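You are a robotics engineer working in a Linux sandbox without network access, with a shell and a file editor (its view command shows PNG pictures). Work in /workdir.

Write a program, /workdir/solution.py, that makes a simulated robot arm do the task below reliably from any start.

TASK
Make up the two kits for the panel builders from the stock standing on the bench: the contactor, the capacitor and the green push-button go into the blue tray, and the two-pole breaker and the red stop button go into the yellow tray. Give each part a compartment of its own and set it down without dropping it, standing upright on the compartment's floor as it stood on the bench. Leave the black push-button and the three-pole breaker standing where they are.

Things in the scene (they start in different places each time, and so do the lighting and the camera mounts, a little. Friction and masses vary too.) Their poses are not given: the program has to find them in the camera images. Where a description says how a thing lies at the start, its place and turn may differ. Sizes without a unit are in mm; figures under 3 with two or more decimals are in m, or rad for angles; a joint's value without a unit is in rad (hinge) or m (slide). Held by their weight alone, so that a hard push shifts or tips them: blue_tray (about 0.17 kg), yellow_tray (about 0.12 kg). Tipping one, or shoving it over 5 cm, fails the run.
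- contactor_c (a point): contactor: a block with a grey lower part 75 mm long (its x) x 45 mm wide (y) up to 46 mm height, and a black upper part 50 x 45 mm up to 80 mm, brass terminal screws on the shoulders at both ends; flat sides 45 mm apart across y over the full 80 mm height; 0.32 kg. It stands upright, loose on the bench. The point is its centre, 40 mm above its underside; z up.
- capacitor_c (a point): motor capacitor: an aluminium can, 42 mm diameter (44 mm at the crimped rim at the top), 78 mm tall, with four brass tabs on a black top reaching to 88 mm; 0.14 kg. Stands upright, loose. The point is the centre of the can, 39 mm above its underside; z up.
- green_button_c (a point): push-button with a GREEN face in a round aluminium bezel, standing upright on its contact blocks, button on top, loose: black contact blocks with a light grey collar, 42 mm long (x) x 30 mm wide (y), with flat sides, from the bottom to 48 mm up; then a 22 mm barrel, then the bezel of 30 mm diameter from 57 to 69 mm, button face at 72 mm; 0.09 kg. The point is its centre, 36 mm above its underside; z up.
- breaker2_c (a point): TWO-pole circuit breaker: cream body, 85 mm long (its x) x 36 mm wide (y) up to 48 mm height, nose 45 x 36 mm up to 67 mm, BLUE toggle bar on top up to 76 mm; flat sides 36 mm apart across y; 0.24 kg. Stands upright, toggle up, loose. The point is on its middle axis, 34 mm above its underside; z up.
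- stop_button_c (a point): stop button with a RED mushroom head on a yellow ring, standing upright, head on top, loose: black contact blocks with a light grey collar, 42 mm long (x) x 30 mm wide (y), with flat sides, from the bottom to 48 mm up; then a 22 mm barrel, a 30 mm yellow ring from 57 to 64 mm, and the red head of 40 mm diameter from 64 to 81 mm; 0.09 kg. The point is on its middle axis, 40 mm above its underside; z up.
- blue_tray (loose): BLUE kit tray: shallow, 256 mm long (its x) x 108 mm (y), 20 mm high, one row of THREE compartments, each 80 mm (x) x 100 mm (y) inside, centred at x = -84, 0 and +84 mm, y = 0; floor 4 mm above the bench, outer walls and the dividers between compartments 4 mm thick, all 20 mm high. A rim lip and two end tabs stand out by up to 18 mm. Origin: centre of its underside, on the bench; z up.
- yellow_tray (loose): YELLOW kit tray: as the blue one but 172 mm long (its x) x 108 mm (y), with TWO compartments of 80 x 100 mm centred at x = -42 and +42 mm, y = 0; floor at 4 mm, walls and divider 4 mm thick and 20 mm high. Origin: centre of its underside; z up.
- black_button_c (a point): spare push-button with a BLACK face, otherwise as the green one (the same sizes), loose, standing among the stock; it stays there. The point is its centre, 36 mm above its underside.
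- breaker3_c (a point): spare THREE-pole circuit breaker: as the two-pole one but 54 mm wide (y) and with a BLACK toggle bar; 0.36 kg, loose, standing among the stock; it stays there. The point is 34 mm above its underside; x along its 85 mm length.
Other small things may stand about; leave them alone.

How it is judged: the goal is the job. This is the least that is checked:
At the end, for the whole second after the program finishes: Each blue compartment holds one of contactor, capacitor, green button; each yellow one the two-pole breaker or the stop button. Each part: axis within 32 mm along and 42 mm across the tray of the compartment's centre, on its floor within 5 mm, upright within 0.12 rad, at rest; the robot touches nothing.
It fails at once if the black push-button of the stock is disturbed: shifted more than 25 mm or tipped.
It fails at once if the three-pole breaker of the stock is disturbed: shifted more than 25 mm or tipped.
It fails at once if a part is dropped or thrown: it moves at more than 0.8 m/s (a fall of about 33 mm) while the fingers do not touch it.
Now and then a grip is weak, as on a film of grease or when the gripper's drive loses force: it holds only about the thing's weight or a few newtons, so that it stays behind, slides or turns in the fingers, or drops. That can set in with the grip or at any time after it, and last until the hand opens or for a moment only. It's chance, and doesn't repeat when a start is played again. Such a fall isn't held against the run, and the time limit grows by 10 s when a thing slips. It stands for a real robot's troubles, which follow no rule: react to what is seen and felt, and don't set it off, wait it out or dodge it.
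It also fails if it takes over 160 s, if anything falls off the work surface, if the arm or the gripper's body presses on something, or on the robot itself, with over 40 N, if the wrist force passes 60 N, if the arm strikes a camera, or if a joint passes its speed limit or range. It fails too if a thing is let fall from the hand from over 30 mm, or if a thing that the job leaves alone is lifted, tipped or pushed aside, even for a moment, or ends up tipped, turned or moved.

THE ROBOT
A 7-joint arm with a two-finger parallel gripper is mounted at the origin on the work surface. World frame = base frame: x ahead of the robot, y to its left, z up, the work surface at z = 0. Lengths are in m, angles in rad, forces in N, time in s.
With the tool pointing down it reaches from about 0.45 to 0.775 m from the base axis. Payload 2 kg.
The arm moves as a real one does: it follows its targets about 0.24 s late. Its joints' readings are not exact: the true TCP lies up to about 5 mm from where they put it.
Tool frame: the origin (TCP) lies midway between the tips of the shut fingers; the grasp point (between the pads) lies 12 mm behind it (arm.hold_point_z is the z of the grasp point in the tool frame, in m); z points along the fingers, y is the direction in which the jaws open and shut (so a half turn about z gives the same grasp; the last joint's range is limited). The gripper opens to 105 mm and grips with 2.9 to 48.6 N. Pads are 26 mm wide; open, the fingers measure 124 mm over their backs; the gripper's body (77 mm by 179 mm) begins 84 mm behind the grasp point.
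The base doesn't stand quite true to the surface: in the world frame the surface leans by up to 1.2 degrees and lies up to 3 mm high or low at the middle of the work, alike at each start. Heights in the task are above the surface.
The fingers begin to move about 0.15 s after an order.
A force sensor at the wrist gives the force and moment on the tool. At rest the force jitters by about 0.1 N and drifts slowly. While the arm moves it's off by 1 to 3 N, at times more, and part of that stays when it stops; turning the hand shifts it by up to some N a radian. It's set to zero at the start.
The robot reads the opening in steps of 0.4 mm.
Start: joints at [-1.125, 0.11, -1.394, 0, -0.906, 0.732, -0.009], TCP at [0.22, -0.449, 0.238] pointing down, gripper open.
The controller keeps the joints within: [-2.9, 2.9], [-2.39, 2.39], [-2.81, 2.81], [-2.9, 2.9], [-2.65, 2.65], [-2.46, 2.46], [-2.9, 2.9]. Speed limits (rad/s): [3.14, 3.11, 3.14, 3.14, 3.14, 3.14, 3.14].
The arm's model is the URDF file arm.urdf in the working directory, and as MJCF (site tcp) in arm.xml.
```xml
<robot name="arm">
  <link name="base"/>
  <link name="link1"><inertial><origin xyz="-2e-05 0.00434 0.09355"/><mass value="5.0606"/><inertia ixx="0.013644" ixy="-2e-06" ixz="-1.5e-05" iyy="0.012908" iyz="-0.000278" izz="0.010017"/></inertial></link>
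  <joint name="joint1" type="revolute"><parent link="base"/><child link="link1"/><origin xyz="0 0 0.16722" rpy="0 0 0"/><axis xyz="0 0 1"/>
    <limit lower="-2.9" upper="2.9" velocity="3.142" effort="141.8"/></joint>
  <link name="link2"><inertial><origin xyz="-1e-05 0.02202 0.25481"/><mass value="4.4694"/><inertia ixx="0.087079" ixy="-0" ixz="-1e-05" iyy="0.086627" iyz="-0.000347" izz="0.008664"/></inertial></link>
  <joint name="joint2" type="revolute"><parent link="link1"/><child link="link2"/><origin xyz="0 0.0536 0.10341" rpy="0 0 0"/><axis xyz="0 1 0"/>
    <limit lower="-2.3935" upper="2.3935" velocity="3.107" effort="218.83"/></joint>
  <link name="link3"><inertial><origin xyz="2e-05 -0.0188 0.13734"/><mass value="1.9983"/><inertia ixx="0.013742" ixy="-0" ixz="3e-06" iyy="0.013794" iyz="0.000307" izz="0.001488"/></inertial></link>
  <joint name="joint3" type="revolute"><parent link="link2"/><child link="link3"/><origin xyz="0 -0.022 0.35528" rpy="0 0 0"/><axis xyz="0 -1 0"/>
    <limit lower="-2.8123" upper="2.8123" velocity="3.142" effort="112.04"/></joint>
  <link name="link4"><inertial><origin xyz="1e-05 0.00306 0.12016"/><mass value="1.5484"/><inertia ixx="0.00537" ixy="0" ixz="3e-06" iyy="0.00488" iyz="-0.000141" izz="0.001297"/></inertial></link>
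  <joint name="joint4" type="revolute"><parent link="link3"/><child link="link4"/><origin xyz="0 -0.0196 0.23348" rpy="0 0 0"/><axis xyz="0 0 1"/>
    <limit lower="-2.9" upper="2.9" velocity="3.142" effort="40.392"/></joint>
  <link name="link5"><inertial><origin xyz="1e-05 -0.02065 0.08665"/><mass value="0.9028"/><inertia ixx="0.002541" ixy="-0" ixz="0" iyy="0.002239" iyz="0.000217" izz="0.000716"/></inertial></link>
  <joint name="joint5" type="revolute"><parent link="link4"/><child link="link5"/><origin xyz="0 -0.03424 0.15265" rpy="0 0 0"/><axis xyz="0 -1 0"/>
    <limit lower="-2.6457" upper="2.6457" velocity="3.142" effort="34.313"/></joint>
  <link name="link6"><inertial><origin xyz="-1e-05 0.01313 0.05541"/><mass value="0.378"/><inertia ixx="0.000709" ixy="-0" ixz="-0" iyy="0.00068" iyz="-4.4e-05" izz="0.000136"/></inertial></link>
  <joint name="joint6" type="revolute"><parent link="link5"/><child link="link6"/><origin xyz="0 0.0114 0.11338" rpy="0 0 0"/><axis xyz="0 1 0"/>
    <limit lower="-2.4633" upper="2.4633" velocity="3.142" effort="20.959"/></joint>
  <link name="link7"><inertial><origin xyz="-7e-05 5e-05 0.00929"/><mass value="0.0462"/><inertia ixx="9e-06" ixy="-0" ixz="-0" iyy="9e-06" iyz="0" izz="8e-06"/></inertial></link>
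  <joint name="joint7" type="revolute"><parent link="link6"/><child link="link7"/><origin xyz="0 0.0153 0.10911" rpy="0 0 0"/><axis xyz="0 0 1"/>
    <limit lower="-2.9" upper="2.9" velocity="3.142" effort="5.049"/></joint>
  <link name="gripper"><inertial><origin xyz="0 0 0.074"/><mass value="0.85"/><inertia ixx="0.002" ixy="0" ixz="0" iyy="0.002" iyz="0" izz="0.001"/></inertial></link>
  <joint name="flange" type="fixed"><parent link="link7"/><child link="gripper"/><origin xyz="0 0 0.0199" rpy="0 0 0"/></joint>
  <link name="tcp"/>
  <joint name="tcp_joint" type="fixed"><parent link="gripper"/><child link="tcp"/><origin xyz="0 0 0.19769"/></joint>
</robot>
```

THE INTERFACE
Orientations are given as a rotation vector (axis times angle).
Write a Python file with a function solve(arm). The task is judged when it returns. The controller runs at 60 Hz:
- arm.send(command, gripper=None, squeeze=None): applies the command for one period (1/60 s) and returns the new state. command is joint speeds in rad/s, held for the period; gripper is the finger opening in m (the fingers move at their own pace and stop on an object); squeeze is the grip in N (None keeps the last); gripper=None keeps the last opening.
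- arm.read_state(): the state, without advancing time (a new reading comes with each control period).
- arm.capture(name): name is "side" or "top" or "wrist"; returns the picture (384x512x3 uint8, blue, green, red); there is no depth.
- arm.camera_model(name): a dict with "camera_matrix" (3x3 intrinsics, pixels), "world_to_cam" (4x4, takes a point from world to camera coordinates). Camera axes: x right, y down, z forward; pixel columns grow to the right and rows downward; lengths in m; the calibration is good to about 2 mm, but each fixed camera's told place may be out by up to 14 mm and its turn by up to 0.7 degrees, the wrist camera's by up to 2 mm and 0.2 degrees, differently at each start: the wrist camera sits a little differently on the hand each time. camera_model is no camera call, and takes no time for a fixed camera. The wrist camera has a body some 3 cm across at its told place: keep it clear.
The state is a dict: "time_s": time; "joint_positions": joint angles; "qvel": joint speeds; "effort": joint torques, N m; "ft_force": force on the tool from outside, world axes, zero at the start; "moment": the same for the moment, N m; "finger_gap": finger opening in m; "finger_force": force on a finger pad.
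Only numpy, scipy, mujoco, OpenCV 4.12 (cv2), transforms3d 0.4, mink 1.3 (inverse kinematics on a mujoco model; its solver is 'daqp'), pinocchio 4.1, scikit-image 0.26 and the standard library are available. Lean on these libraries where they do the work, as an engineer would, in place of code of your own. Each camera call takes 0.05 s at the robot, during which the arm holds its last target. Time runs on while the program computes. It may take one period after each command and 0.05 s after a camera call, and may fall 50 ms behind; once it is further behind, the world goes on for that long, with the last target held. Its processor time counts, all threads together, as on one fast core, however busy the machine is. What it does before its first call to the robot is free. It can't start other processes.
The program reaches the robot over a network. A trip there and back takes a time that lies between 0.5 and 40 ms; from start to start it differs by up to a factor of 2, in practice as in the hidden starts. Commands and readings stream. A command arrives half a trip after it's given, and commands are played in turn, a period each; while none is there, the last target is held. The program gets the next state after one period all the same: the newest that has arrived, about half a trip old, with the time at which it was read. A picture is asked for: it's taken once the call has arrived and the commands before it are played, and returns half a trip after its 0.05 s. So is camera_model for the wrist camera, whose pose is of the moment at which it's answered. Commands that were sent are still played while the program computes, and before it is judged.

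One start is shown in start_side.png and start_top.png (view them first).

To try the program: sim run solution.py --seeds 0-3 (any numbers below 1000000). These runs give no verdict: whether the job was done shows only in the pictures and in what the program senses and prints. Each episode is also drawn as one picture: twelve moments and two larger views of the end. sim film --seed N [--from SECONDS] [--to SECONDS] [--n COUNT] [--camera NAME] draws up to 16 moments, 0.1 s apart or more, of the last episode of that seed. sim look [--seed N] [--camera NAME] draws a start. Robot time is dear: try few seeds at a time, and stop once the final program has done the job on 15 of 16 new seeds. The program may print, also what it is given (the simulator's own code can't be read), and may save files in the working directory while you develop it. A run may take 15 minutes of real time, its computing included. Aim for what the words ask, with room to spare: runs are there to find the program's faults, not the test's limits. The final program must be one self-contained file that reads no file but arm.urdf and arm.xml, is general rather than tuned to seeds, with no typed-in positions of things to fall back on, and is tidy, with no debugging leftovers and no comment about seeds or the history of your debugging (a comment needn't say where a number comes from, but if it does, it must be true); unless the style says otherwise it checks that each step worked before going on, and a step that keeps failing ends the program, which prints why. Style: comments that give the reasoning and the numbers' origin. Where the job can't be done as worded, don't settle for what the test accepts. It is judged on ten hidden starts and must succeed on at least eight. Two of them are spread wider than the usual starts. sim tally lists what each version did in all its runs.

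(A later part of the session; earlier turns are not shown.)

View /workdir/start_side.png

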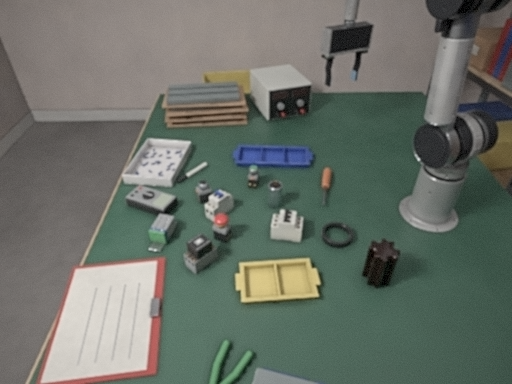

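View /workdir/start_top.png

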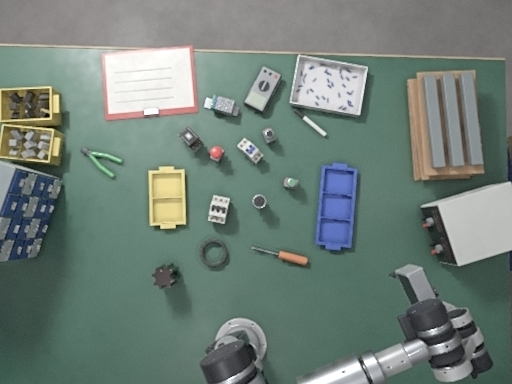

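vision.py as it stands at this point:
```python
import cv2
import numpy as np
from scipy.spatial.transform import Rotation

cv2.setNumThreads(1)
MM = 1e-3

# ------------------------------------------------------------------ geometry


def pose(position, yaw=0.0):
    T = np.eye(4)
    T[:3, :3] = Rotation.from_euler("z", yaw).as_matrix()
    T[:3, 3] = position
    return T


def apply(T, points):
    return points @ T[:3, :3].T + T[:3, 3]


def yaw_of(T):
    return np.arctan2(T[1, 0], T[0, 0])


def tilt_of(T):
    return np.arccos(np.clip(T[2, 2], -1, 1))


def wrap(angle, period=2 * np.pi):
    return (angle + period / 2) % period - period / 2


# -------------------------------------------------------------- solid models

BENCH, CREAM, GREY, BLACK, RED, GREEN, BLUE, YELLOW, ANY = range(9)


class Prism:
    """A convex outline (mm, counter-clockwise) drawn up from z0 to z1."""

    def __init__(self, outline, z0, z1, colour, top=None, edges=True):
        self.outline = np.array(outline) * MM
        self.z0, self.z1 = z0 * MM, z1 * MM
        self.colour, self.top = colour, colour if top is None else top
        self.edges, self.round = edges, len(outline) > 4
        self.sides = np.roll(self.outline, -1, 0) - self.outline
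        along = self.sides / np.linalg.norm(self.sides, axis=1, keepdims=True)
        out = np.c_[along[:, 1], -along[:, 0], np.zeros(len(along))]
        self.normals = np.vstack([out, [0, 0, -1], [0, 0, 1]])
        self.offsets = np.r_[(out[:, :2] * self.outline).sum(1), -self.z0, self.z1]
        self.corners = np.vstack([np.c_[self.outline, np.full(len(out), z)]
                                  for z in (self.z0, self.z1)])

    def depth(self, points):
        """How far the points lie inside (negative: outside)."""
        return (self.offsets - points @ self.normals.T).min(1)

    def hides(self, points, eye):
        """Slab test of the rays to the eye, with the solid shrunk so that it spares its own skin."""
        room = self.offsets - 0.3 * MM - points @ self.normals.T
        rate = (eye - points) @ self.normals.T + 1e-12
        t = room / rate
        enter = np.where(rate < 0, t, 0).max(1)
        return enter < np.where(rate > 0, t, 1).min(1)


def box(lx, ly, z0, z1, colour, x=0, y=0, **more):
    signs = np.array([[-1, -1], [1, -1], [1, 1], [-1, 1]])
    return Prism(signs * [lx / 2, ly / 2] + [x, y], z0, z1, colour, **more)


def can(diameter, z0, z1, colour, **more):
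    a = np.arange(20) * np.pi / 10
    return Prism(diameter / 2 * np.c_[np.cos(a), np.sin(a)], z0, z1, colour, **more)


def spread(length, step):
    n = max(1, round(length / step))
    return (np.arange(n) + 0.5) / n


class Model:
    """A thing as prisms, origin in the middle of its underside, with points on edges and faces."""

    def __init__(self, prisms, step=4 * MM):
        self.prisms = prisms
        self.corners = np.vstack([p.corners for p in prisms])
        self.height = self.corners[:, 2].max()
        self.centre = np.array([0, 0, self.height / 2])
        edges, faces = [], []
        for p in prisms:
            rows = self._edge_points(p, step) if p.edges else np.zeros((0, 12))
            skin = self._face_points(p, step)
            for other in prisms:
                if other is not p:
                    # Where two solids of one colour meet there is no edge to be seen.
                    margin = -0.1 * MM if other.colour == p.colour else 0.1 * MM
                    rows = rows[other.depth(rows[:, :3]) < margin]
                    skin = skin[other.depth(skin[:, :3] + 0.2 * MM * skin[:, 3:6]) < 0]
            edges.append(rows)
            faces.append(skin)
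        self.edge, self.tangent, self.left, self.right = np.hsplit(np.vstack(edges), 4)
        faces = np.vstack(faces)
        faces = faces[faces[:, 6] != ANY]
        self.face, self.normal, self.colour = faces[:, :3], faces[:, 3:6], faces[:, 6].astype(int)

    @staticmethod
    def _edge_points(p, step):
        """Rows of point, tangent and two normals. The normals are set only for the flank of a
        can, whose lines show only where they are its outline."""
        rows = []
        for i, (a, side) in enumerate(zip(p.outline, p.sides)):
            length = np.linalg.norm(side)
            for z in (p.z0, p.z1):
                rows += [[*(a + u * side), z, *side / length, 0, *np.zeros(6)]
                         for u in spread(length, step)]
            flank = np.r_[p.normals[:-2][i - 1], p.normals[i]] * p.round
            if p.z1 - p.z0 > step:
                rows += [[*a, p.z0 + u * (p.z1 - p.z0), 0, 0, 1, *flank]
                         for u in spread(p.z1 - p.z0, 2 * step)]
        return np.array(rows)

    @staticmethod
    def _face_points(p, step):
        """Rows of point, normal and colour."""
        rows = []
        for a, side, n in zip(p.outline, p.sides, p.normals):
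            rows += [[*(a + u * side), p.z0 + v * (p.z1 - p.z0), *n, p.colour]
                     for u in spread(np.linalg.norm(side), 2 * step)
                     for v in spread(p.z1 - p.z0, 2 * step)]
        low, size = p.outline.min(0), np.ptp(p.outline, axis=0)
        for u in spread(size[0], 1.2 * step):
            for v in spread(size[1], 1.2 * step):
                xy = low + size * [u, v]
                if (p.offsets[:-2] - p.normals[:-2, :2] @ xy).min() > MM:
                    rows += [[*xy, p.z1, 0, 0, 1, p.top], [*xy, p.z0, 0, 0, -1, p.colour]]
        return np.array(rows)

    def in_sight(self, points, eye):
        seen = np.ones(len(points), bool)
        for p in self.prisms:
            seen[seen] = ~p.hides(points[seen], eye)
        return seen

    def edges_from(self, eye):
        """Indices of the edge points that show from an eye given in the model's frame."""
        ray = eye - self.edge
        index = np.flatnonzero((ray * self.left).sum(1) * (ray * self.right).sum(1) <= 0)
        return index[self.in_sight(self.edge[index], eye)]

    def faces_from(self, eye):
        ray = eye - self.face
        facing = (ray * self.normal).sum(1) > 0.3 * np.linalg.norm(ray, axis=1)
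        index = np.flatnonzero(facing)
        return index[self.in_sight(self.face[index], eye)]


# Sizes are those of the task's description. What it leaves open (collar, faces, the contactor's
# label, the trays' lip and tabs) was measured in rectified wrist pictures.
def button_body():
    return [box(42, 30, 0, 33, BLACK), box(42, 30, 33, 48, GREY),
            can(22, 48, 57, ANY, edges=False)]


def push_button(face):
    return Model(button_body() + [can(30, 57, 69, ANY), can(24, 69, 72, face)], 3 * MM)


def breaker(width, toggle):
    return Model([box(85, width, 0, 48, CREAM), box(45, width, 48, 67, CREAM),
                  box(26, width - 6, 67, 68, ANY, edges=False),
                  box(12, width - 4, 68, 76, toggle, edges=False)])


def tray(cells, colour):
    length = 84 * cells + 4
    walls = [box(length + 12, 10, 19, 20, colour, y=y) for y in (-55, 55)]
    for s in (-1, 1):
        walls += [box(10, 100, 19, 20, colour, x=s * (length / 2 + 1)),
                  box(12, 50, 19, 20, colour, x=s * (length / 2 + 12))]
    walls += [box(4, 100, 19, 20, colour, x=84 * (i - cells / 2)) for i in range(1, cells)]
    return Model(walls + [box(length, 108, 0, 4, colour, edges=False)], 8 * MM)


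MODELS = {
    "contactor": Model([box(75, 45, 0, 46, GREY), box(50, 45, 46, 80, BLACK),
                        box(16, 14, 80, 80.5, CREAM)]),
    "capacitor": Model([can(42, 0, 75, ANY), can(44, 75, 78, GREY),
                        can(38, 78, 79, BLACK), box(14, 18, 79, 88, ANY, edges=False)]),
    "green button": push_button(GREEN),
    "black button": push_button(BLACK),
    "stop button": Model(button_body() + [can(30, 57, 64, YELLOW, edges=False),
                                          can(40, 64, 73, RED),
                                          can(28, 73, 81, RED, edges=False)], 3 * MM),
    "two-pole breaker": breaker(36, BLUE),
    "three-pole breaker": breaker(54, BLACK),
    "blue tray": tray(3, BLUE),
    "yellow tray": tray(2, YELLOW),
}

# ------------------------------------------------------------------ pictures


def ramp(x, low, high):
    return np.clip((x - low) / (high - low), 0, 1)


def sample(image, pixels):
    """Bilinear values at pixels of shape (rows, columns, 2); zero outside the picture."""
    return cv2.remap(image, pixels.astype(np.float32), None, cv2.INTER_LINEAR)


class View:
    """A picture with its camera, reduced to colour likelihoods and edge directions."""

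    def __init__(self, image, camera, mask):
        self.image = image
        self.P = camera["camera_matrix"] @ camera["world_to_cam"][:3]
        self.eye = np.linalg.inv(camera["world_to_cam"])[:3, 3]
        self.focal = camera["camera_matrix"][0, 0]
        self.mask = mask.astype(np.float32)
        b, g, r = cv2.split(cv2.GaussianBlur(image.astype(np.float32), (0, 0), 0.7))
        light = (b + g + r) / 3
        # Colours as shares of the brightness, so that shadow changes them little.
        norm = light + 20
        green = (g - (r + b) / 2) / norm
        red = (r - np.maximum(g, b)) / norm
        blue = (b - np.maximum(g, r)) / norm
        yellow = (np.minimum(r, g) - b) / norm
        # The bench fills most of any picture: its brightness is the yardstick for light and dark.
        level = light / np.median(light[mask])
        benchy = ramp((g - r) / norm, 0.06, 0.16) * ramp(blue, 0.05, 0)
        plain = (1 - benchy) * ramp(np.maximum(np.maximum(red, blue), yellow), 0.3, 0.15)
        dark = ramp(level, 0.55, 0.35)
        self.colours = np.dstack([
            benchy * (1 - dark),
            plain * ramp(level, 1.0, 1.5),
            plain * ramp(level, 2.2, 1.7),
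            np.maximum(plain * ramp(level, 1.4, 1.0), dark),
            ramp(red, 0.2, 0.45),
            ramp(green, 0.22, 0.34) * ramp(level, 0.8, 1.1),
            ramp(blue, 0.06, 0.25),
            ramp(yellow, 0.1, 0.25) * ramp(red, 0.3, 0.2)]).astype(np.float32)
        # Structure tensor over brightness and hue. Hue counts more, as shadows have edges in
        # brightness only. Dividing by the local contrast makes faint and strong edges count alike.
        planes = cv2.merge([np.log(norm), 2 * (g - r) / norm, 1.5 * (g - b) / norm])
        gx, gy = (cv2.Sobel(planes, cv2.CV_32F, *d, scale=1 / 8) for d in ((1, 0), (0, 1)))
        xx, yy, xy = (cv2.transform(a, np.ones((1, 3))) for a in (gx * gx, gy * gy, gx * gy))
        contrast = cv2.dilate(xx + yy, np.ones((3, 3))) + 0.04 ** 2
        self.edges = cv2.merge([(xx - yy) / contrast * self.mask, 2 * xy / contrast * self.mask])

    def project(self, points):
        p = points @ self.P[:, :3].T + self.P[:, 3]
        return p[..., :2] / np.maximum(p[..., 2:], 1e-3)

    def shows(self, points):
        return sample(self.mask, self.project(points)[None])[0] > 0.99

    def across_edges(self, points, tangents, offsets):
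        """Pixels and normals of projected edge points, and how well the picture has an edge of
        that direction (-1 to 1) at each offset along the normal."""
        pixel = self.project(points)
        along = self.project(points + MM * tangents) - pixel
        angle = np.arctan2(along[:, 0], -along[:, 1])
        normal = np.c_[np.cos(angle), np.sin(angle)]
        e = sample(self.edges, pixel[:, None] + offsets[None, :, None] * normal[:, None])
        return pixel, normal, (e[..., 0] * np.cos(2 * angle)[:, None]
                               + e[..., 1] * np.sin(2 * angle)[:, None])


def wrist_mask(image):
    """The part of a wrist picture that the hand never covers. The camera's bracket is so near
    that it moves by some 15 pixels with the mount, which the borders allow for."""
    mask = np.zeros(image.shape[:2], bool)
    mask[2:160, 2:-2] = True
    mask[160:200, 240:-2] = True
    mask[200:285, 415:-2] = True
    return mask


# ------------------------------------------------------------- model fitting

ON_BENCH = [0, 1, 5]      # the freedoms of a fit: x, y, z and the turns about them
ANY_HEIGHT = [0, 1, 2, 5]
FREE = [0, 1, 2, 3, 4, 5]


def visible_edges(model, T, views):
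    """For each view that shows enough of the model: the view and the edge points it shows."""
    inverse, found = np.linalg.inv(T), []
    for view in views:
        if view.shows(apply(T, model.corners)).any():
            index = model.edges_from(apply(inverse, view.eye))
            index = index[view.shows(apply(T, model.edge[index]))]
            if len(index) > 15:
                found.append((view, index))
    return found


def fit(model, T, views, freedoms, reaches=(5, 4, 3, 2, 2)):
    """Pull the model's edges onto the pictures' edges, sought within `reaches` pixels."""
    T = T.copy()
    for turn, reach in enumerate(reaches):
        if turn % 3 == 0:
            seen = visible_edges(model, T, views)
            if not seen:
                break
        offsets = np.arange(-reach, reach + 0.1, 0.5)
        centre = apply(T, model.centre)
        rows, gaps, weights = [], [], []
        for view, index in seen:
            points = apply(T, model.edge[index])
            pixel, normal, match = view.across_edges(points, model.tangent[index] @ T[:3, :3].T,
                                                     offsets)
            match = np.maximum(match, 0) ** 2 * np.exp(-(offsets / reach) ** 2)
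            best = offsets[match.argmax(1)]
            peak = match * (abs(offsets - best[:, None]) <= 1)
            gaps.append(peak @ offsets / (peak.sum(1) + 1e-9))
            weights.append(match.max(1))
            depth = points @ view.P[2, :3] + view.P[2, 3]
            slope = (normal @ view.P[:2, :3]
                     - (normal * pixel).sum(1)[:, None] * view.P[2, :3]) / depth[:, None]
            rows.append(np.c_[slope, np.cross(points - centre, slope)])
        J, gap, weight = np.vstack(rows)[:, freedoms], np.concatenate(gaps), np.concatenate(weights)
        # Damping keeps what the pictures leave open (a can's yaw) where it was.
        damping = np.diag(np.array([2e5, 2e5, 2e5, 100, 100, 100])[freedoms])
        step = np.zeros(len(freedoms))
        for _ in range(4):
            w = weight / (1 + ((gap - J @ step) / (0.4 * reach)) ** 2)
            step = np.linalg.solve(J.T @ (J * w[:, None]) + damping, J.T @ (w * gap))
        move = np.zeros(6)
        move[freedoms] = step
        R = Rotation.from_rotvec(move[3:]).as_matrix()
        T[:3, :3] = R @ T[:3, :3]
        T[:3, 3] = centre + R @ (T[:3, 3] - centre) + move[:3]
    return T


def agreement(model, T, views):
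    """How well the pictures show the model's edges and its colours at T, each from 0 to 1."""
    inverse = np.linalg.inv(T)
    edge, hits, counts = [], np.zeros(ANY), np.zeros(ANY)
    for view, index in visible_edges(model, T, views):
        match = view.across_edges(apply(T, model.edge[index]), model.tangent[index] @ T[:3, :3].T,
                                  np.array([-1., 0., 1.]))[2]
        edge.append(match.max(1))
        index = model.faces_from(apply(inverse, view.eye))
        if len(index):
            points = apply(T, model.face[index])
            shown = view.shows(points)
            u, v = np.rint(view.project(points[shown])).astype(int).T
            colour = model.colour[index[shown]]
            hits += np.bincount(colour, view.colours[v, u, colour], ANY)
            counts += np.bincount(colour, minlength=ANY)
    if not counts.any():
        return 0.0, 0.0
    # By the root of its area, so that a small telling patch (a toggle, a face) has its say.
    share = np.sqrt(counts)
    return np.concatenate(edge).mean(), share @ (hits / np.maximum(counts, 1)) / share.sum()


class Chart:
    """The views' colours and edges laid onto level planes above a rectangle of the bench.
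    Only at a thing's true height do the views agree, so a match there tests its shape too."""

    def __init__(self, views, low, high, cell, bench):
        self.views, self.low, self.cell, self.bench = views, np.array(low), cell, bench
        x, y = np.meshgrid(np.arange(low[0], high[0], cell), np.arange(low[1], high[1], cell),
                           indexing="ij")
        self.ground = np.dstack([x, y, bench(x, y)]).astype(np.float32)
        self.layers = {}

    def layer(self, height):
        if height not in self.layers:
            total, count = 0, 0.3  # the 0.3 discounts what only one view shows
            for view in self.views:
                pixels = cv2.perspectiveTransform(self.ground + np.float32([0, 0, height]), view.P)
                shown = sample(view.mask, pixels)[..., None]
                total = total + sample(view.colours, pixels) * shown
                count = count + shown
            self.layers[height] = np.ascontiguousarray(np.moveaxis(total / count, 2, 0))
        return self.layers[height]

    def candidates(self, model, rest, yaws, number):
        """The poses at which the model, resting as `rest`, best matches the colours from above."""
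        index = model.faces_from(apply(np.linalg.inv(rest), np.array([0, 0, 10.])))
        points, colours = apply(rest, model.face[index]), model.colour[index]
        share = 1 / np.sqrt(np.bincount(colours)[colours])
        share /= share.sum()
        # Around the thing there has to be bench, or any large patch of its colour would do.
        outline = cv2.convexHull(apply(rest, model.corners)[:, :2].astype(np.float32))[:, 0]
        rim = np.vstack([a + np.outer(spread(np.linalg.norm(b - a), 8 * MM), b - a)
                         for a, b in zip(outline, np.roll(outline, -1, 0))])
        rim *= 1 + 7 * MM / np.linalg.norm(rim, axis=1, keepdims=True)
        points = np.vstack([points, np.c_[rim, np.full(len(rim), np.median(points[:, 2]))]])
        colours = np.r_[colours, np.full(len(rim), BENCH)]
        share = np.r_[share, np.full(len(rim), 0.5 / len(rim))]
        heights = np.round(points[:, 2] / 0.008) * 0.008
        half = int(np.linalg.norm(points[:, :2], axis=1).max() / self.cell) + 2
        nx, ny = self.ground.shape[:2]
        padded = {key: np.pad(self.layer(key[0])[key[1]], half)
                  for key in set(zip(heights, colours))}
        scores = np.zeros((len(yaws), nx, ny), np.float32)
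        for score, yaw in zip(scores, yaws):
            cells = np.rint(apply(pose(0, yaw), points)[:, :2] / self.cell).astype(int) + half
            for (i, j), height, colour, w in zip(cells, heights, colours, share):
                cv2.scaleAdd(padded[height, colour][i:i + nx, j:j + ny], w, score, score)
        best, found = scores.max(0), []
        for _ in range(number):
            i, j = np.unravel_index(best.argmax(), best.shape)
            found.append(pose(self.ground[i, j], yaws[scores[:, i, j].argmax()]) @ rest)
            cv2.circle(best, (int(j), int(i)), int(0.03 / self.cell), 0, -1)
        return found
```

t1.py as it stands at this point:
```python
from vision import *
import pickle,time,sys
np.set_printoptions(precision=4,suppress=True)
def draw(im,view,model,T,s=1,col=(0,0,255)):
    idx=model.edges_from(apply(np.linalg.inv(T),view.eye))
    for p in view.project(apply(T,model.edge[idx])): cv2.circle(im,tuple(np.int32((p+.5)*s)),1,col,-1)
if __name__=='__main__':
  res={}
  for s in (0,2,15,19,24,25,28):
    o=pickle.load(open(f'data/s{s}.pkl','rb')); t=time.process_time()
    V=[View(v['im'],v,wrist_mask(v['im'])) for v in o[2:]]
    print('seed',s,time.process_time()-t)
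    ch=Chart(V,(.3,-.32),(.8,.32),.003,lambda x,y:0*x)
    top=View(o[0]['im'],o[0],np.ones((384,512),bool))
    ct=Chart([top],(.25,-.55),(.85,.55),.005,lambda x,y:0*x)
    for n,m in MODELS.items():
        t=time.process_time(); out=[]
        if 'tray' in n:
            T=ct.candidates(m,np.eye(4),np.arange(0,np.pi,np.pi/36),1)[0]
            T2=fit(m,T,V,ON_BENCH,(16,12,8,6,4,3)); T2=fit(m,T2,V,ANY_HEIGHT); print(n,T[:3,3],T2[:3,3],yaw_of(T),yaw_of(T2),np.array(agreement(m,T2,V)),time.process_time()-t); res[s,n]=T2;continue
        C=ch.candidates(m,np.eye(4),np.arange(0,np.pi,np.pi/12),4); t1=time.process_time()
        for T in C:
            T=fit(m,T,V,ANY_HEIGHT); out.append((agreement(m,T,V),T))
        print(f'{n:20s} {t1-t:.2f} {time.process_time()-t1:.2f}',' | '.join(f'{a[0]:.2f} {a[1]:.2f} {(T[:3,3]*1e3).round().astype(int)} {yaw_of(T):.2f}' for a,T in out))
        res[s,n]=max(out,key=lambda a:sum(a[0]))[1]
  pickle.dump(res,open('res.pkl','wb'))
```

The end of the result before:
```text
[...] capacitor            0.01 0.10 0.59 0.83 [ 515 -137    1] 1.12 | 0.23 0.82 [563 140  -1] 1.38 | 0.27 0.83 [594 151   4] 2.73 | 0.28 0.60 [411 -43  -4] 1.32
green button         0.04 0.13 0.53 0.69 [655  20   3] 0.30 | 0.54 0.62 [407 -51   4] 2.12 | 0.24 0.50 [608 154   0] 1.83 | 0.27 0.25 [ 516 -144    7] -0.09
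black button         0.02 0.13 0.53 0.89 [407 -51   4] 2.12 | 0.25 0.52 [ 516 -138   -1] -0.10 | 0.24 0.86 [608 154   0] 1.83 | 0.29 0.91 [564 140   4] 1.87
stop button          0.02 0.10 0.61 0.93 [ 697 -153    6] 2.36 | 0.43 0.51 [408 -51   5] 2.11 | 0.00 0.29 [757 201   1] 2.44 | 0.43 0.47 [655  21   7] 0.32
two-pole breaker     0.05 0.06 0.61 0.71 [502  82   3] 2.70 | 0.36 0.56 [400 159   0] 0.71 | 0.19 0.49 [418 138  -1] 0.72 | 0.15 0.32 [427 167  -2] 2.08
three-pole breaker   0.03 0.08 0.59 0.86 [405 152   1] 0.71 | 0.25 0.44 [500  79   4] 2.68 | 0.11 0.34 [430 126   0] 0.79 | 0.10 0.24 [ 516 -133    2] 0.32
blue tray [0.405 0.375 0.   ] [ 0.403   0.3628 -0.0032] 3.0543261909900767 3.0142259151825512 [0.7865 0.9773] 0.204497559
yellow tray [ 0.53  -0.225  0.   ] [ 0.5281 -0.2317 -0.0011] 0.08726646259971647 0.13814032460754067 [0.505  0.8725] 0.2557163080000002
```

```bash
cd /workdir; cat > t2.py <<'E'
from t1 import *
res=pickle.load(open('res.pkl','rb')); rows=[]
for s in (2,24,28):
    o=pickle.load(open(f'data/s{s}.pkl','rb'))
    V=[View(v['im'],v,wrist_mask(v['im'])) for v in o[2:]]
    L=[]
    for n in ['contactor','capacitor','green button','stop button','two-pole breaker']:
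        m=MODELS[n];T=res[s,n]; c=[]
        vs=[v for v in V if v.shows(apply(T,m.corners)).all()]
        for v in (vs[0],vs[-1]):
            im=cv2.resize(v.image,None,fx=3,fy=3,interpolation=cv2.INTER_CUBIC); draw(im,v,m,T,3)
            c.append(cv2.getRectSubPix(im,(300,256),tuple(v.project(apply(T,m.centre))*3)))
        L.append(np.vstack(c))
        if 'green' in n:
            for v in vs:
                u,w=v.project(apply(T,np.array([0,0,.072]))).astype(int); print(s,v.image[w-2:w+3,u-2:u+3].mean((0,1)),np.median(v.image[v.mask>0],0))
    rows.append(np.hstack(L))
cv2.imwrite('m.png',np.vstack(rows))
o=pickle.load(open(f'data/s28.pkl','rb'));V=[View(v['im'],v,wrist_mask(v['im'])) for v in o[2:]]
L=[]
for v in (V[-1],V[5]):
    im=cv2.resize(v.image,None,fx=3,fy=3,interpolation=cv2.INTER_CUBIC); draw(im,v,MODELS['blue tray'],res[28,'blue tray'],3);L.append(im[:600,:700])
cv2.imwrite('m2.png',np.hstack(L))
E
python t2.py
```

View /workdir/m.png

View /workdir/m2.png

```text
2 [139.08 188.4  137.76] [102. 119.  96.]
2 [119.36 171.56 114.92] [103. 120.  96.]
2 [119.6  169.36 115.52] [105. 123. 100.]
2 [109.48 157.12 105.32] [103. 119.  96.]
2 [106.76 152.4  103.12] [ 98. 114.  92.]
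24 [158.   200.2  158.24] [100. 108.  86.]
24 [102.84 148.16  97.4 ] [86. 97. 78.]
24 [114.84 162.16 110.04] [ 94. 105.  85.]
24 [ 94.92 138.28  89.48] [ 88. 101.  83.]
28 [ 99.4  138.96  94.6 ] [ 94. 110.  88.]
28 [113.96 155.48 109.68] [ 98. 114.  91.]
28 [113.08 150.72 110.4 ] [ 95. 110.  89.]
28 [122.56 165.68 118.64] [104. 118.  95.]
28 [118.52 164.28 113.36] [104. 120.  99.]
28 [123.68 167.28 119.76] [102. 118.  95.]
```

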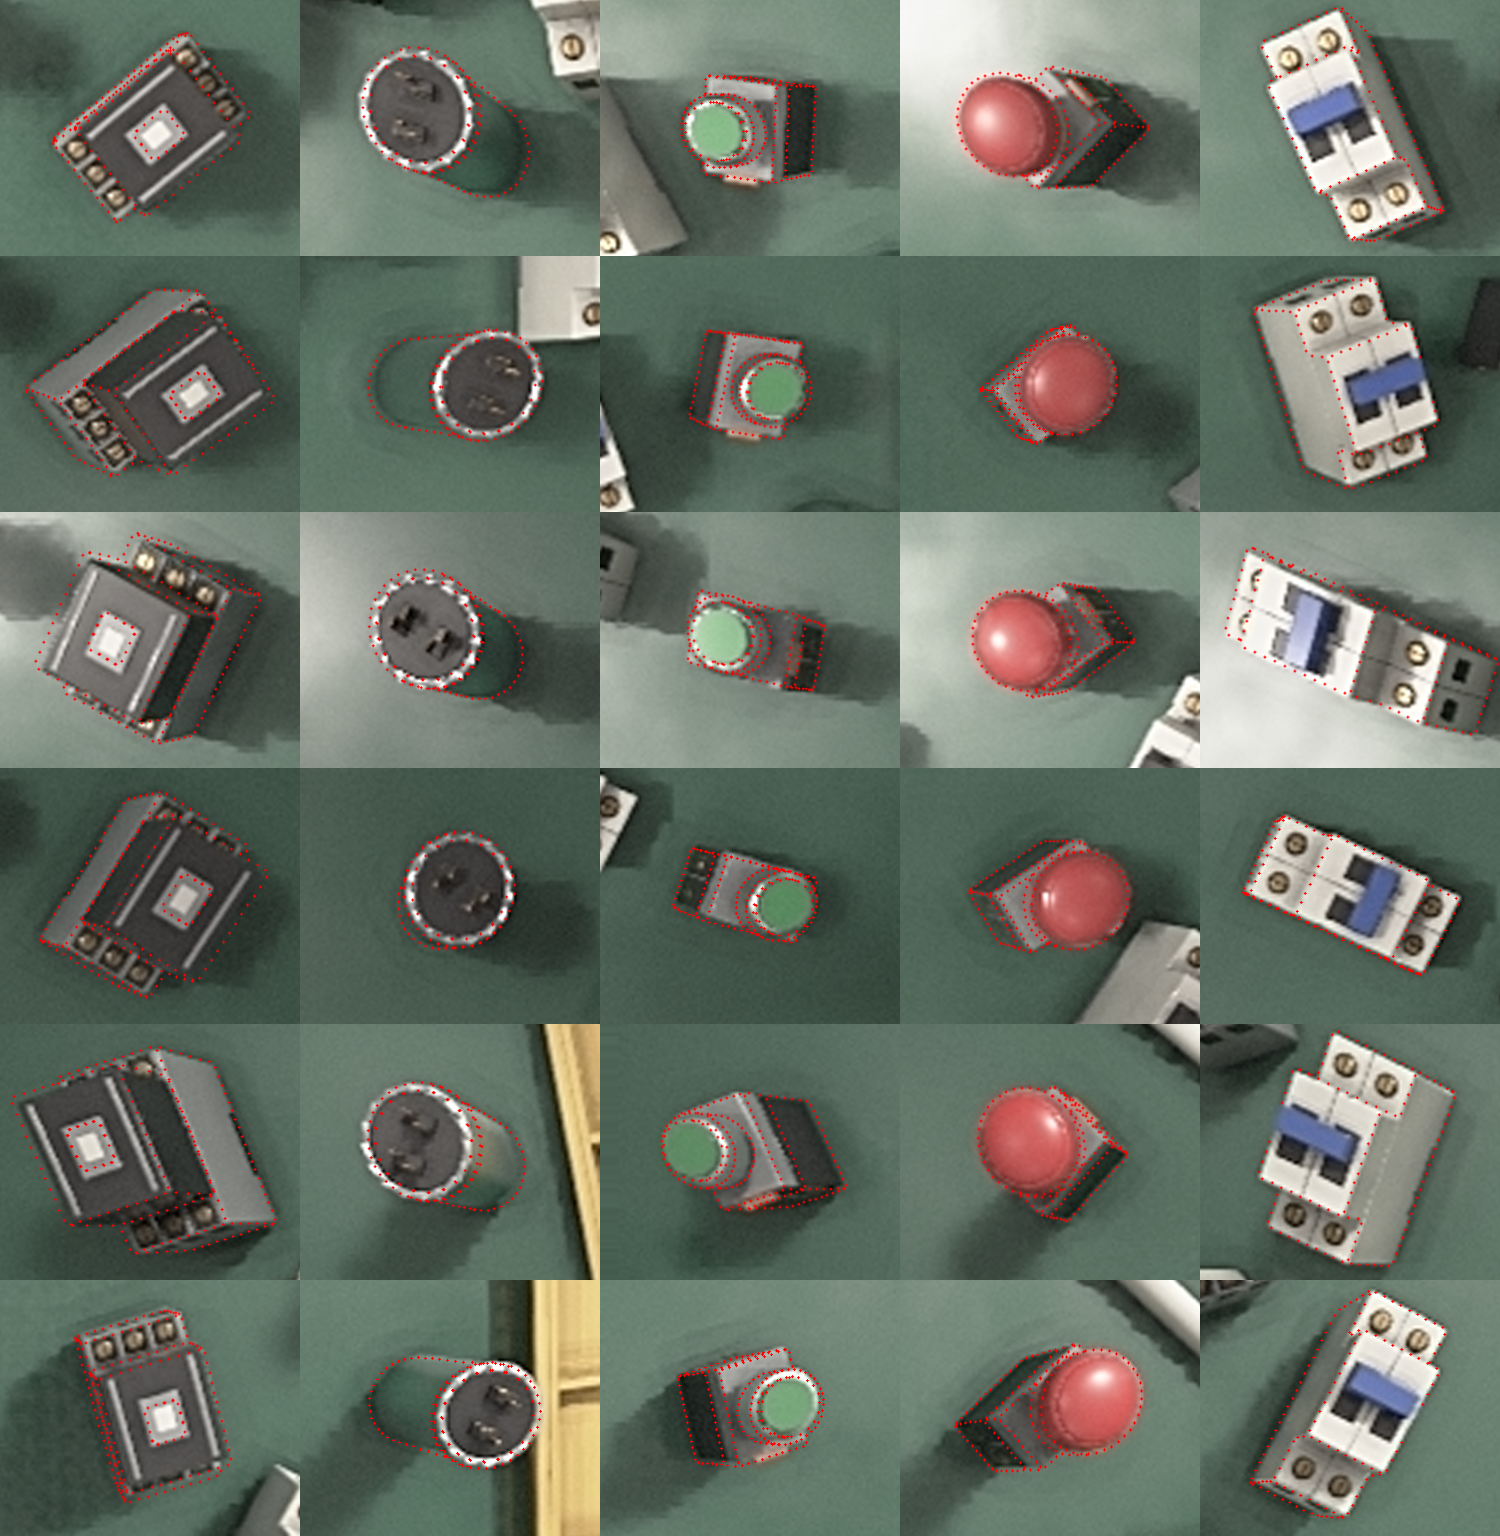

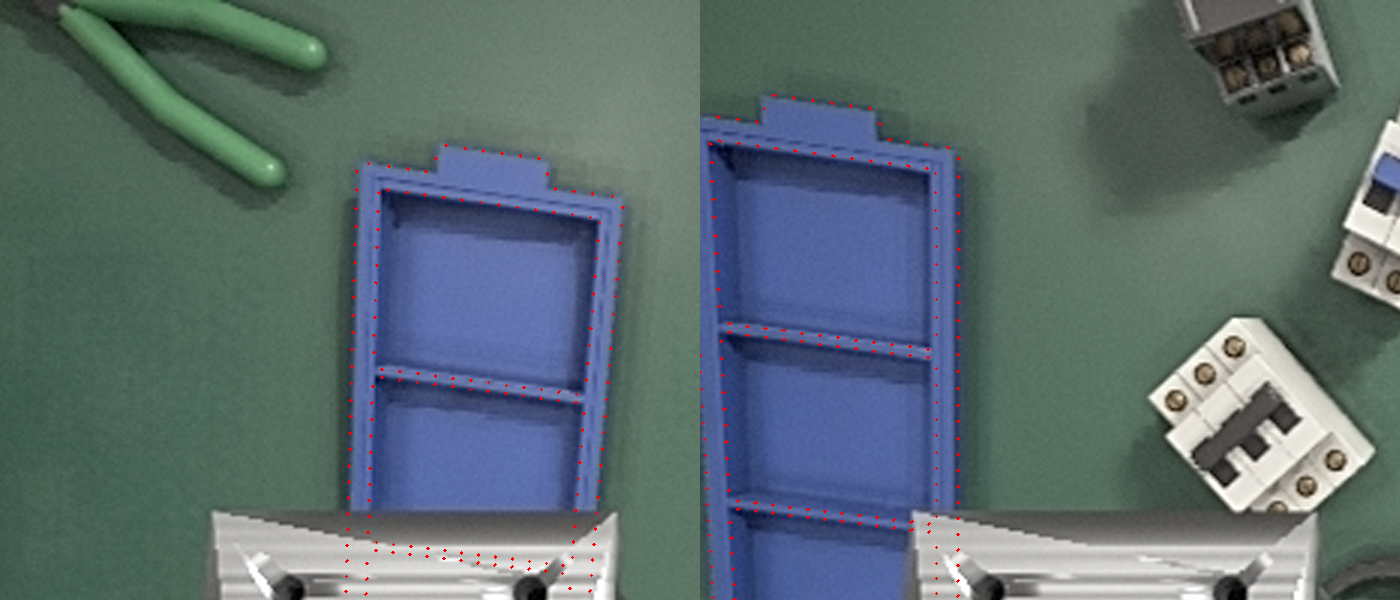

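```bash
cd /workdir; python - <<'E'
s=open('vision.py').read()
def rep(a,b):
    global s
    assert s.count(a)==1,a
    s=s.replace(a,b)
rep('''box(50, 45, 46, 80, BLACK),
                        box(16, 14, 80, 80.5, CREAM)]),''','''box(50, 45, 46, 77, BLACK),
                        box(20, 16, 77, 78, ANY), box(11, 9, 78, 80, CREAM, edges=False)]),''')
rep("        green = (g - (r + b) / 2) / norm\n","")
rep("        level = light / np.median(light[mask])\n","        bench = np.median(light[::4, ::4][mask[::4, ::4]])\n        level = light / bench\n")
rep("ramp(green, 0.22, 0.34) * ramp(level, 0.8, 1.1),","ramp((g - np.maximum(r, b)) / bench, 0.22, 0.34),")
rep('''    def project(self, points):''','''        # For the coarse search: edges widened, and their directions turned into the world's axes.
        right = camera["world_to_cam"][0]
        turn = 2 * np.arctan2(right[1], right[0])
        self.wide_edges = cv2.transform(
            cv2.GaussianBlur(self.edges, (0, 0), 1.2),
            np.array([[np.cos(turn), np.sin(turn)], [np.sin(turn), -np.cos(turn)]]))

    def project(self, points):''')
rep("self.mask])\n\n        # For","self.mask])\n        # For")
rep("                total = total + sample(view.colours, pixels) * shown\n","""                total = total + shown * np.dstack([sample(view.colours, pixels),
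                                                   sample(view.wide_edges, pixels)])
""")
a=s.index("    def candidates(")
s=s[:a]+'''    def candidates(self, model, rest, yaws, number):
        """The poses at which the model, resting as `rest`, best matches what is seen from above."""
        above = apply(np.linalg.inv(rest), np.array([0, 0, 10.]))
        index = model.faces_from(above)
        points, planes = apply(rest, model.face[index]), model.colour[index]
        share = 1 / np.sqrt(np.bincount(planes)[planes])
        share /= share.sum()
        # Around the thing there has to be bench, or any large patch of its colour would do.
        rim = densify(outline(model, rest), 8 * MM)
        rim *= 1 + 7 * MM / np.linalg.norm(rim, axis=1, keepdims=True)
        index = model.edges_from(above)
        edge, tangent = apply(rest, model.edge[index]), model.tangent[index] @ rest[:3, :3].T
        level = (abs(tangent[:, 2]) < 0.5) & (edge[:, 2] > 10 * MM)
        edge, across = edge[level], np.arctan2(tangent[level, 0], -tangent[level, 1])
        points = np.vstack([points, np.c_[rim, np.full(len(rim), np.median(points[:, 2]))],
                            edge, edge])
        planes = np.r_[planes, np.full(len(rim), BENCH), np.repeat([-2, -1], len(edge))]
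        share = np.r_[share, np.full(len(rim), 0.5 / len(rim))]
        heights = np.round(points[:, 2] / 0.008) * 0.008
        half = int(np.linalg.norm(points[:, :2], axis=1).max() / self.cell) + 2
        nx, ny = self.ground.shape[:2]
        padded = {key: np.pad(self.layer(key[0])[key[1]], half)
                  for key in set(zip(heights, planes))}
        scores = np.zeros((len(yaws), nx, ny), np.float32)
        for score, yaw in zip(scores, yaws):
            cells = np.rint(apply(pose(0, yaw), points)[:, :2] / self.cell).astype(int) + half
            twice = 2 * (across + yaw)
            weights = np.r_[share, np.r_[np.cos(twice), np.sin(twice)] * 3 / len(edge)]
            for (i, j), height, plane, w in zip(cells, heights, planes, weights):
                cv2.scaleAdd(padded[height, plane][i:i + nx, j:j + ny], w, score, score)
        best, found = scores.max(0), []
        for _ in range(number):
            i, j = np.unravel_index(best.argmax(), best.shape)
            found.append(pose(self.ground[i, j], yaws[scores[:, i, j].argmax()]) @ rest)
            cv2.circle(best, (int(j), int(i)), int(0.03 / self.cell), -1, -1)
        return found


def outline(model, T):
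    """The model's outline on the bench, seen from above."""
    return cv2.convexHull(apply(T, model.corners)[:, :2].astype(np.float32))[:, 0]


def densify(polygon, step):
    return np.vstack([a + np.outer(spread(np.linalg.norm(b - a), step), b - a)
                      for a, b in zip(polygon, np.roll(polygon, -1, 0))])


def score(model, T, views):
    edges, colours = agreement(model, T, views)
    return max(edges, 0) * colours


def polish(model, T, views, freedoms, shift=4 * MM, turn=0.25):
    """The best of several fits started around T: a single one can settle on a parallel edge."""
    starts = [pose(T[:3, 3] + [x, y, 0], yaw) @ pose(-T[:3, 3]) @ T for x, y, yaw in
              [(0, 0, 0), (shift, 0, 0), (-shift, 0, 0), (0, shift, 0), (0, -shift, 0),
               (0, 0, turn), (0, 0, -turn)]]
    fits = [fit(model, start, views, freedoms) for start in starts]
    return max(fits, key=lambda F: score(model, F, views))
'''
open('vision.py','w').write(s)
s=open('t1.py').read()
rep("T2=fit(m,T,V,ON_BENCH,(16,12,8,6,4,3)); T2=fit(m,T2,V,ANY_HEIGHT);","T2=Chart(V,T[:2,3]-.2,T[:2,3]+.2,.003,lambda x,y:0*x).candidates(m,np.eye(4),yaw_of(T)+np.arange(-.24,.25,.03),1)[0]; T2=polish(m,T2,V,ANY_HEIGHT,turn=.03);")
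rep("{a[0]:.2f} {a[1]:.2f}","{a[0]*a[1]:.2f}")
rep("res[s,n]=max(out,key=lambda a:sum(a[0]))[1]","res[s,n]=T=polish(m,max(out,key=lambda a:np.prod(a[0]))[1],V,ANY_HEIGHT); print(' '*25,np.array(agreement(m,T,V)).round(2),(T[:3,3]*1e3).round(1),round(yaw_of(T),2))")
rep("np.pi/12),4)","np.pi/12),3)")
open('t1.py','w').write(s)
E
OMP_NUM_THREADS=1 python t1.py
```

```text
seed 0 0.8603020229999999
contactor            0.16 0.07 0.35 [442 115   5] 1.34 | 0.14 [ 637 -121   -3] 2.86 | 0.12 [625 140   2] 2.38
                          [0.49 0.75] [440.3 119.6  -5.9] 1.29
capacitor            0.09 0.07 0.38 [456  18   0] 2.14 | 0.10 [564  20  -2] 1.85 | 0.14 [ 550 -101   -2] 2.22
                          [0.53 0.82] [457.1  16.7   4.3] 2.17
green button         0.15 0.09 0.43 [ 544 -178    5] 1.52 | 0.28 [ 541 -103    7] 2.36 | 0.06 [450  15   1] 0.00
                          [0.53 0.83] [ 543.8 -177.3    6.2] 1.52
black button         0.11 0.09 0.46 [ 541 -103    7] 2.36 | 0.16 [450  15   1] 0.00 | 0.29 [ 544 -178    5] 1.52
                          [0.52 0.89] [ 541.3 -103.     7.1] 2.36
stop button          0.11 0.11 0.52 [564  19   5] 0.36 | 0.03 [455  19   4] 1.45 | 0.18 [ 541 -103    7] 2.36
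                          [0.58 0.9 ] [563.9  19.5   4.9] 0.35
two-pole breaker     0.05 0.06 0.32 [617 149   2] 2.32 | 0.24 [ 648 -133    4] 2.86 | 0.11 [776  74   2] 1.33
                          [0.6  0.53] [617.4 149.1   2.2] 2.32
three-pole breaker   0.08 0.12 0.48 [ 651 -124    5] 2.86 | 0.11 [611 143   3] 2.32 | 0.08 [660 -94   4] 2.85
                          [0.62 0.78] [ 650.6 -123.9    5.2] 2.86
blue tray [0.525 0.3   0.   ] [0.5014 0.3041 0.0015] 2.96705972839036 3.001578509694057 [0.7519 0.9854] 1.128179651
yellow tray [ 0.47 -0.31  0.  ] [ 0.4584 -0.3043  0.0029] 0.08726646259971647 0.07504813351293542 [0.73   0.9932] 0.7596918590000001
seed 2 9.241852836
contactor            0.15 0.08 0.52 [420  18   7] 2.25 | 0.13 [ 594 -198   -5] 1.63 | 0.11 [ 630 -192   -6] 1.80
                          [0.56 0.94] [419.9  18.2   7.5] 2.24
capacitor            0.09 0.06 0.53 [ 548 -130    4] 0.49 | 0.12 [465 127  -4] 0.98 | 0.21 [412  27   2] 2.54
                          [0.59 0.92] [ 548.1 -129.2    4.7] 0.34
green button         0.17 0.10 0.50 [630 -81   6] -0.14 | 0.04 [ 549 -137   -1] -0.08 | 0.12 [461 132   2] 1.37
                          [0.58 0.86] [630.2 -81.1   6.7] -0.14
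black button         0.11 0.14 0.35 [630 -81   6] 3.00 | 0.11 [ 545 -130    1] 1.53 | 0.21 [435  -2   2] 0.76
                          [0.58 0.6 ] [630.1 -81.1   6.7] 3.0
stop button          0.12 0.11 0.54 [466 127   3] 2.28 | 0.22 [631 -81   8] -0.14 | 0.02 [ 549 -130    6] 1.57
                          [0.59 0.92] [465.9 126.6   3.4] 2.27
two-pole breaker     0.06 0.10 0.44 [607   4   4] 0.39 | 0.28 [ 614 -208    4] 0.12 | 0.22 [ 611 -186    2] 0.15
                          [0.62 0.7 ] [606.6   3.5   4.2] 0.39
three-pole breaker   0.07 0.10 0.55 [ 612 -199    5] 0.12 | 0.14 [607   3  -2] 0.27 | 0.07 [418  19   0] 2.31
                          [0.64 0.85] [ 612.5 -198.9    4.6] 0.12
blue tray [0.575 0.3   0.   ] [ 0.5464  0.3    -0.0016] 3.0543261909900767 3.0310169277911574 [0.7142 0.8888] 1.2541587169999993
yellow tray [ 0.555 -0.32   0.   ] [ 0.532  -0.3184  0.0049] 2.96705972839036 3.0040589626740144 [0.7147 0.9984] 0.822222876999998
seed 15 1.9910287920000016
contactor            0.16 0.10 0.44 [579 -35   7] 2.22 | 0.17 [ 560 -130    0] 1.45 | 0.11 [494 127   6] -0.06
                          [0.5  0.89] [579.4 -35.1   7.7] 2.22
capacitor            0.08 0.08 0.43 [ 487 -173    4] 2.53 | 0.10 [537 228  -4] 2.14 | 0.24 [575 -30   4] 0.94
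                          [0.51 0.89] [ 487.5 -172.1    6.2] 2.61
green button         0.20 0.12 0.42 [588  93   6] 0.32 | 0.33 [ 701 -103    7] 2.07 | 0.18 [536 223   2] 2.44
                          [0.52 0.81] [587.6  93.3   7. ] 0.32
black button         0.08 0.10 0.48 [ 701 -103    7] 2.08 | 0.35 [588  93   6] 0.32 | 0.17 [ 482 -178    4] 1.63
                          [0.52 0.92] [ 700.7 -102.5    8. ] 2.08
stop button          0.09 0.09 0.52 [537 227   4] 2.25 | 0.23 [588  94   8] 0.31 | 0.24 [ 701 -103    8] 2.07
                          [0.61 0.87] [537.  227.7   4. ] 2.24
two-pole breaker     0.04 0.06 0.52 [492 128   4] 0.05 | 0.22 [ 577 -143    3] 3.00 | 0.06 [ 606 -133    7] 1.46
                          [0.66 0.78] [491.7 127.7   4.3] 0.05
three-pole breaker   0.05 0.08 0.41 [ 579 -135    5] 3.01 | 0.20 [492 118   3] 0.05 | 0.05 [580 -36   0] 2.08
                          [0.59 0.69] [ 578.5 -134.7    4.7] 3.01
blue tray [0.525 0.345 0.   ] [0.5182 0.3385 0.0005] 2.96705972839036 3.018252159438432 [0.7719 0.9916] 0.8184764819999977
yellow tray [ 0.545 -0.275  0.   ] [ 0.5437 -0.2794  0.0037] 0.0 -0.050874565275707634 [0.6912 0.9704] 0.7986583349999989
seed 19 0.7410552369999976
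contactor            0.15 0.12 0.57 [671  79   7] -0.02 | 0.07 [478 -11   2] 1.52 | 0.05 [543 112  -4] 1.05
                          [0.58 0.98] [671.3  79.    7.1] -0.02
capacitor            0.11 0.08 0.48 [475  -3   4] 0.55 | 0.09 [461 -94   0] 0.66 | 0.29 [662  79   3] 2.17
                          [0.59 0.82] [475.6  -2.5   4.9] 0.61
green button         0.20 0.10 0.44 [703 -13   6] 1.09 | 0.30 [548 126   4] 2.43 | 0.07 [471  -7   5] 1.52
                          [0.53 0.83] [703.2 -12.7   6. ] 1.1
black button         0.09 0.10 0.48 [548 126   4] 2.43 | 0.33 [703 -13   6] 1.09 | 0.24 [649  80   3] 1.57
                          [0.52 0.93] [548.3 125.3   4. ] 2.43
stop button          0.13 0.09 0.51 [462 -94   8] 0.37 | 0.20 [549 125   5] 2.45 | 0.21 [703 -13   7] 1.09
                          [0.58 0.88] [462.  -93.6   8.7] 0.37
two-pole breaker     0.04 0.07 0.41 [575 -26   4] -0.01 | 0.23 [ 410 -173    4] 2.75 | 0.09 [781  74  -1] 1.28
                          [0.61 0.68] [575.4 -25.9   4.3] -0.01
three-pole breaker   0.05 0.06 0.38 [ 414 -164    5] 2.75 | 0.19 [576 -17   3] -0.01 | 0.06 [672  83   5] 0.01
                          [0.57 0.66] [ 413.6 -164.1    5. ] 2.75
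blue tray [ 0.415 -0.405  0.   ] [ 0.3965 -0.4214  0.0053] 3.0543261909900767 3.005485555273808 [0.643  0.8446] 0.7912376049999992
yellow tray [0.395 0.375 0.   ] [ 0.4596  0.3609 -0.0023] 0.0 0.007193814322489288 [0.2571 0.4413] 0.6309712239999961
seed 24 0.24389855300000107
contactor            0.18 0.10 0.47 [455  62   7] 2.62 | 0.10 [ 594 -175    1] 1.03 | 0.13 [ 559 -154    3] 1.07
                          [0.52 0.91] [455.   61.8   6.6] 2.62
capacitor            0.08 0.06 0.12 [ 640 -105   -2] 1.19 | 0.27 [498 175   2] 0.66 | 0.24 [464  57   3] 0.39
                          [0.51 0.59] [498.5 175.2   2.8] 0.6
green button         0.16 0.13 0.41 [591  36   4] 1.28 | 0.30 [456 -89   6] 2.59 | 0.11 [639 -97   4] -0.10
                          [0.52 0.8 ] [591.1  36.1   3.4] 1.28
black button         0.10 0.11 0.45 [456 -89   6] 2.59 | 0.32 [591  36   4] 1.28 | 0.22 [628 114   3] 2.70
                          [0.51 0.89] [455.6 -89.    6. ] 2.59
stop button          0.11 0.10 0.53 [ 640 -104    5] 2.17 | 0.21 [456 -89   7] 2.59 | 0.22 [591  36   6] 1.27
                          [0.61 0.88] [ 640.6 -104.     5.3] 2.17
two-pole breaker     0.05 0.08 0.37 [637 141   2] 1.14 | 0.23 [ 571 -175    3] 2.61 | 0.17 [ 583 -154    0] 2.62
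                          [0.59 0.64] [636.8 140.5   2. ] 1.14
three-pole breaker   0.06 0.11 0.51 [ 576 -167    4] 2.61 | 0.16 [645 137   2] 1.13 | 0.07 [ 592 -139    2] 2.61
                          [0.61 0.83] [ 575.7 -166.5    4.3] 2.61
blue tray [ 0.43 -0.31  0.  ] [ 0.4362 -0.3226  0.0021] 0.0 0.00106015226631612 [0.7308 0.9748] 1.1439859990000016
yellow tray [0.535 0.35  0.   ] [ 0.5437  0.3391 -0.0008] 2.96705972839036 3.0305133798320707 [0.727  0.8648] 0.6697683619999992
seed 25 0.20494439299999812
contactor            0.15 0.07 0.50 [ 669 -145    8] 1.02 | 0.18 [413  50  -5] 1.49 | 0.14 [581  99  -4] 1.69
                          [0.53 0.95] [ 668.9 -144.9    7.5] 1.03
capacitor            0.08 0.05 0.54 [674 -52   5] 1.12 | 0.08 [ 403 -150   -4] 1.44 | 0.27 [ 666 -153    1] 0.33
                          [0.59 0.93] [673.6 -51.7   5.2] 1.25
green button         0.18 0.10 0.43 [501  46   6] 0.56 | 0.31 [ 527 -106    7] 0.28 | 0.10 [417  91   1] -0.03
                          [0.53 0.81] [500.9  46.    7.3] 0.56
black button         0.11 0.18 0.46 [ 527 -106    7] 0.28 | 0.33 [501  46   6] 0.56 | 0.14 [677 -48   2] 1.53
                          [0.49 0.91] [ 527.5 -106.3    7.9] 0.29
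stop button          0.14 0.12 0.54 [ 403 -149    6] 2.19 | 0.21 [502  46   7] 0.56 | 0.21 [ 528 -108    5] 0.29
                          [0.59 0.92] [ 403.5 -148.5    5.7] 2.19
two-pole breaker     0.06 0.07 0.51 [417  63   4] 1.50 | 0.33 [597  90   3] -0.03 | 0.10 [416  31   5] 1.51
                          [0.67 0.77] [417.4  62.9   4.3] 1.51
three-pole breaker   0.08 0.09 0.52 [597  99   4] -0.03 | 0.26 [409  63   4] 1.51 | 0.06 [ 665 -147    1] 1.05
                          [0.65 0.81] [597.3  99.1   3.8] -0.03
blue tray [0.565 0.21  0.   ] [0.5728 0.217  0.0021] 0.0 -0.03290660570799863 [0.7792 0.9861] 1.1379320739999983
yellow tray [ 0.365 -0.4    0.   ] [ 0.3741 -0.3947  0.0038] 0.08726646259971647 0.09048276962819429 [0.7447 0.9812] 0.8914719029999958
seed 28 0.2264483319999968
contactor            0.18 0.07 0.52 [585 148   5] 0.29 | 0.11 [492  92   4] 2.68 | 0.09 [419 165  -6] 2.22
                          [0.54 0.97] [584.9 148.2   4.8] 0.3
capacitor            0.09 0.09 0.50 [ 515 -137    2] 0.60 | 0.11 [ 698 -153   -3] 0.97 | 0.27 [579 148   1] 2.65
                          [0.6  0.84] [ 515.2 -136.6    3.3] 0.59
green button         0.16 0.10 0.44 [655  21   6] 0.34 | 0.33 [407 -51   4] 2.12 | 0.06 [ 516 -145    5] -0.10
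                          [0.54 0.84] [654.8  20.7   5.6] 0.33
black button         0.09 0.10 0.48 [407 -50   5] 2.12 | 0.32 [655  21   6] 0.34 | 0.16 [ 516 -144    6] -0.10
                          [0.53 0.9 ] [406.8 -50.4   4.8] 2.12
stop button          0.10 0.08 0.57 [ 697 -153    6] 2.35 | 0.22 [408 -52   4] 2.12 | 0.20 [655  21   7] 0.32
                          [0.61 0.93] [ 697.3 -152.9    6.1] 2.36
two-pole breaker     0.04 0.05 0.43 [502  82   3] 2.70 | 0.20 [400 159   0] 0.71 | 0.09 [418 138  -1] 0.72
                          [0.61 0.71] [502.2  82.2   3.2] 2.7
three-pole breaker   0.06 0.06 0.50 [405 152   1] 0.71 | 0.16 [498  74   3] 2.70 | 0.07 [589 147  -3] 0.20
                          [0.59 0.86] [405.4 152.1   0.8] 0.71
blue tray [0.4  0.38 0.  ] [ 0.403   0.3628 -0.0031] 3.0543261909900767 3.0141595405048767 [0.7882 0.9773] 0.8963548299999999
yellow tray [ 0.53 -0.23  0.  ] [ 0.5302 -0.2436  0.0042] 0.17453292519943292 0.13223705469960448 [0.7346 0.9645] 0.9335754319999978
```

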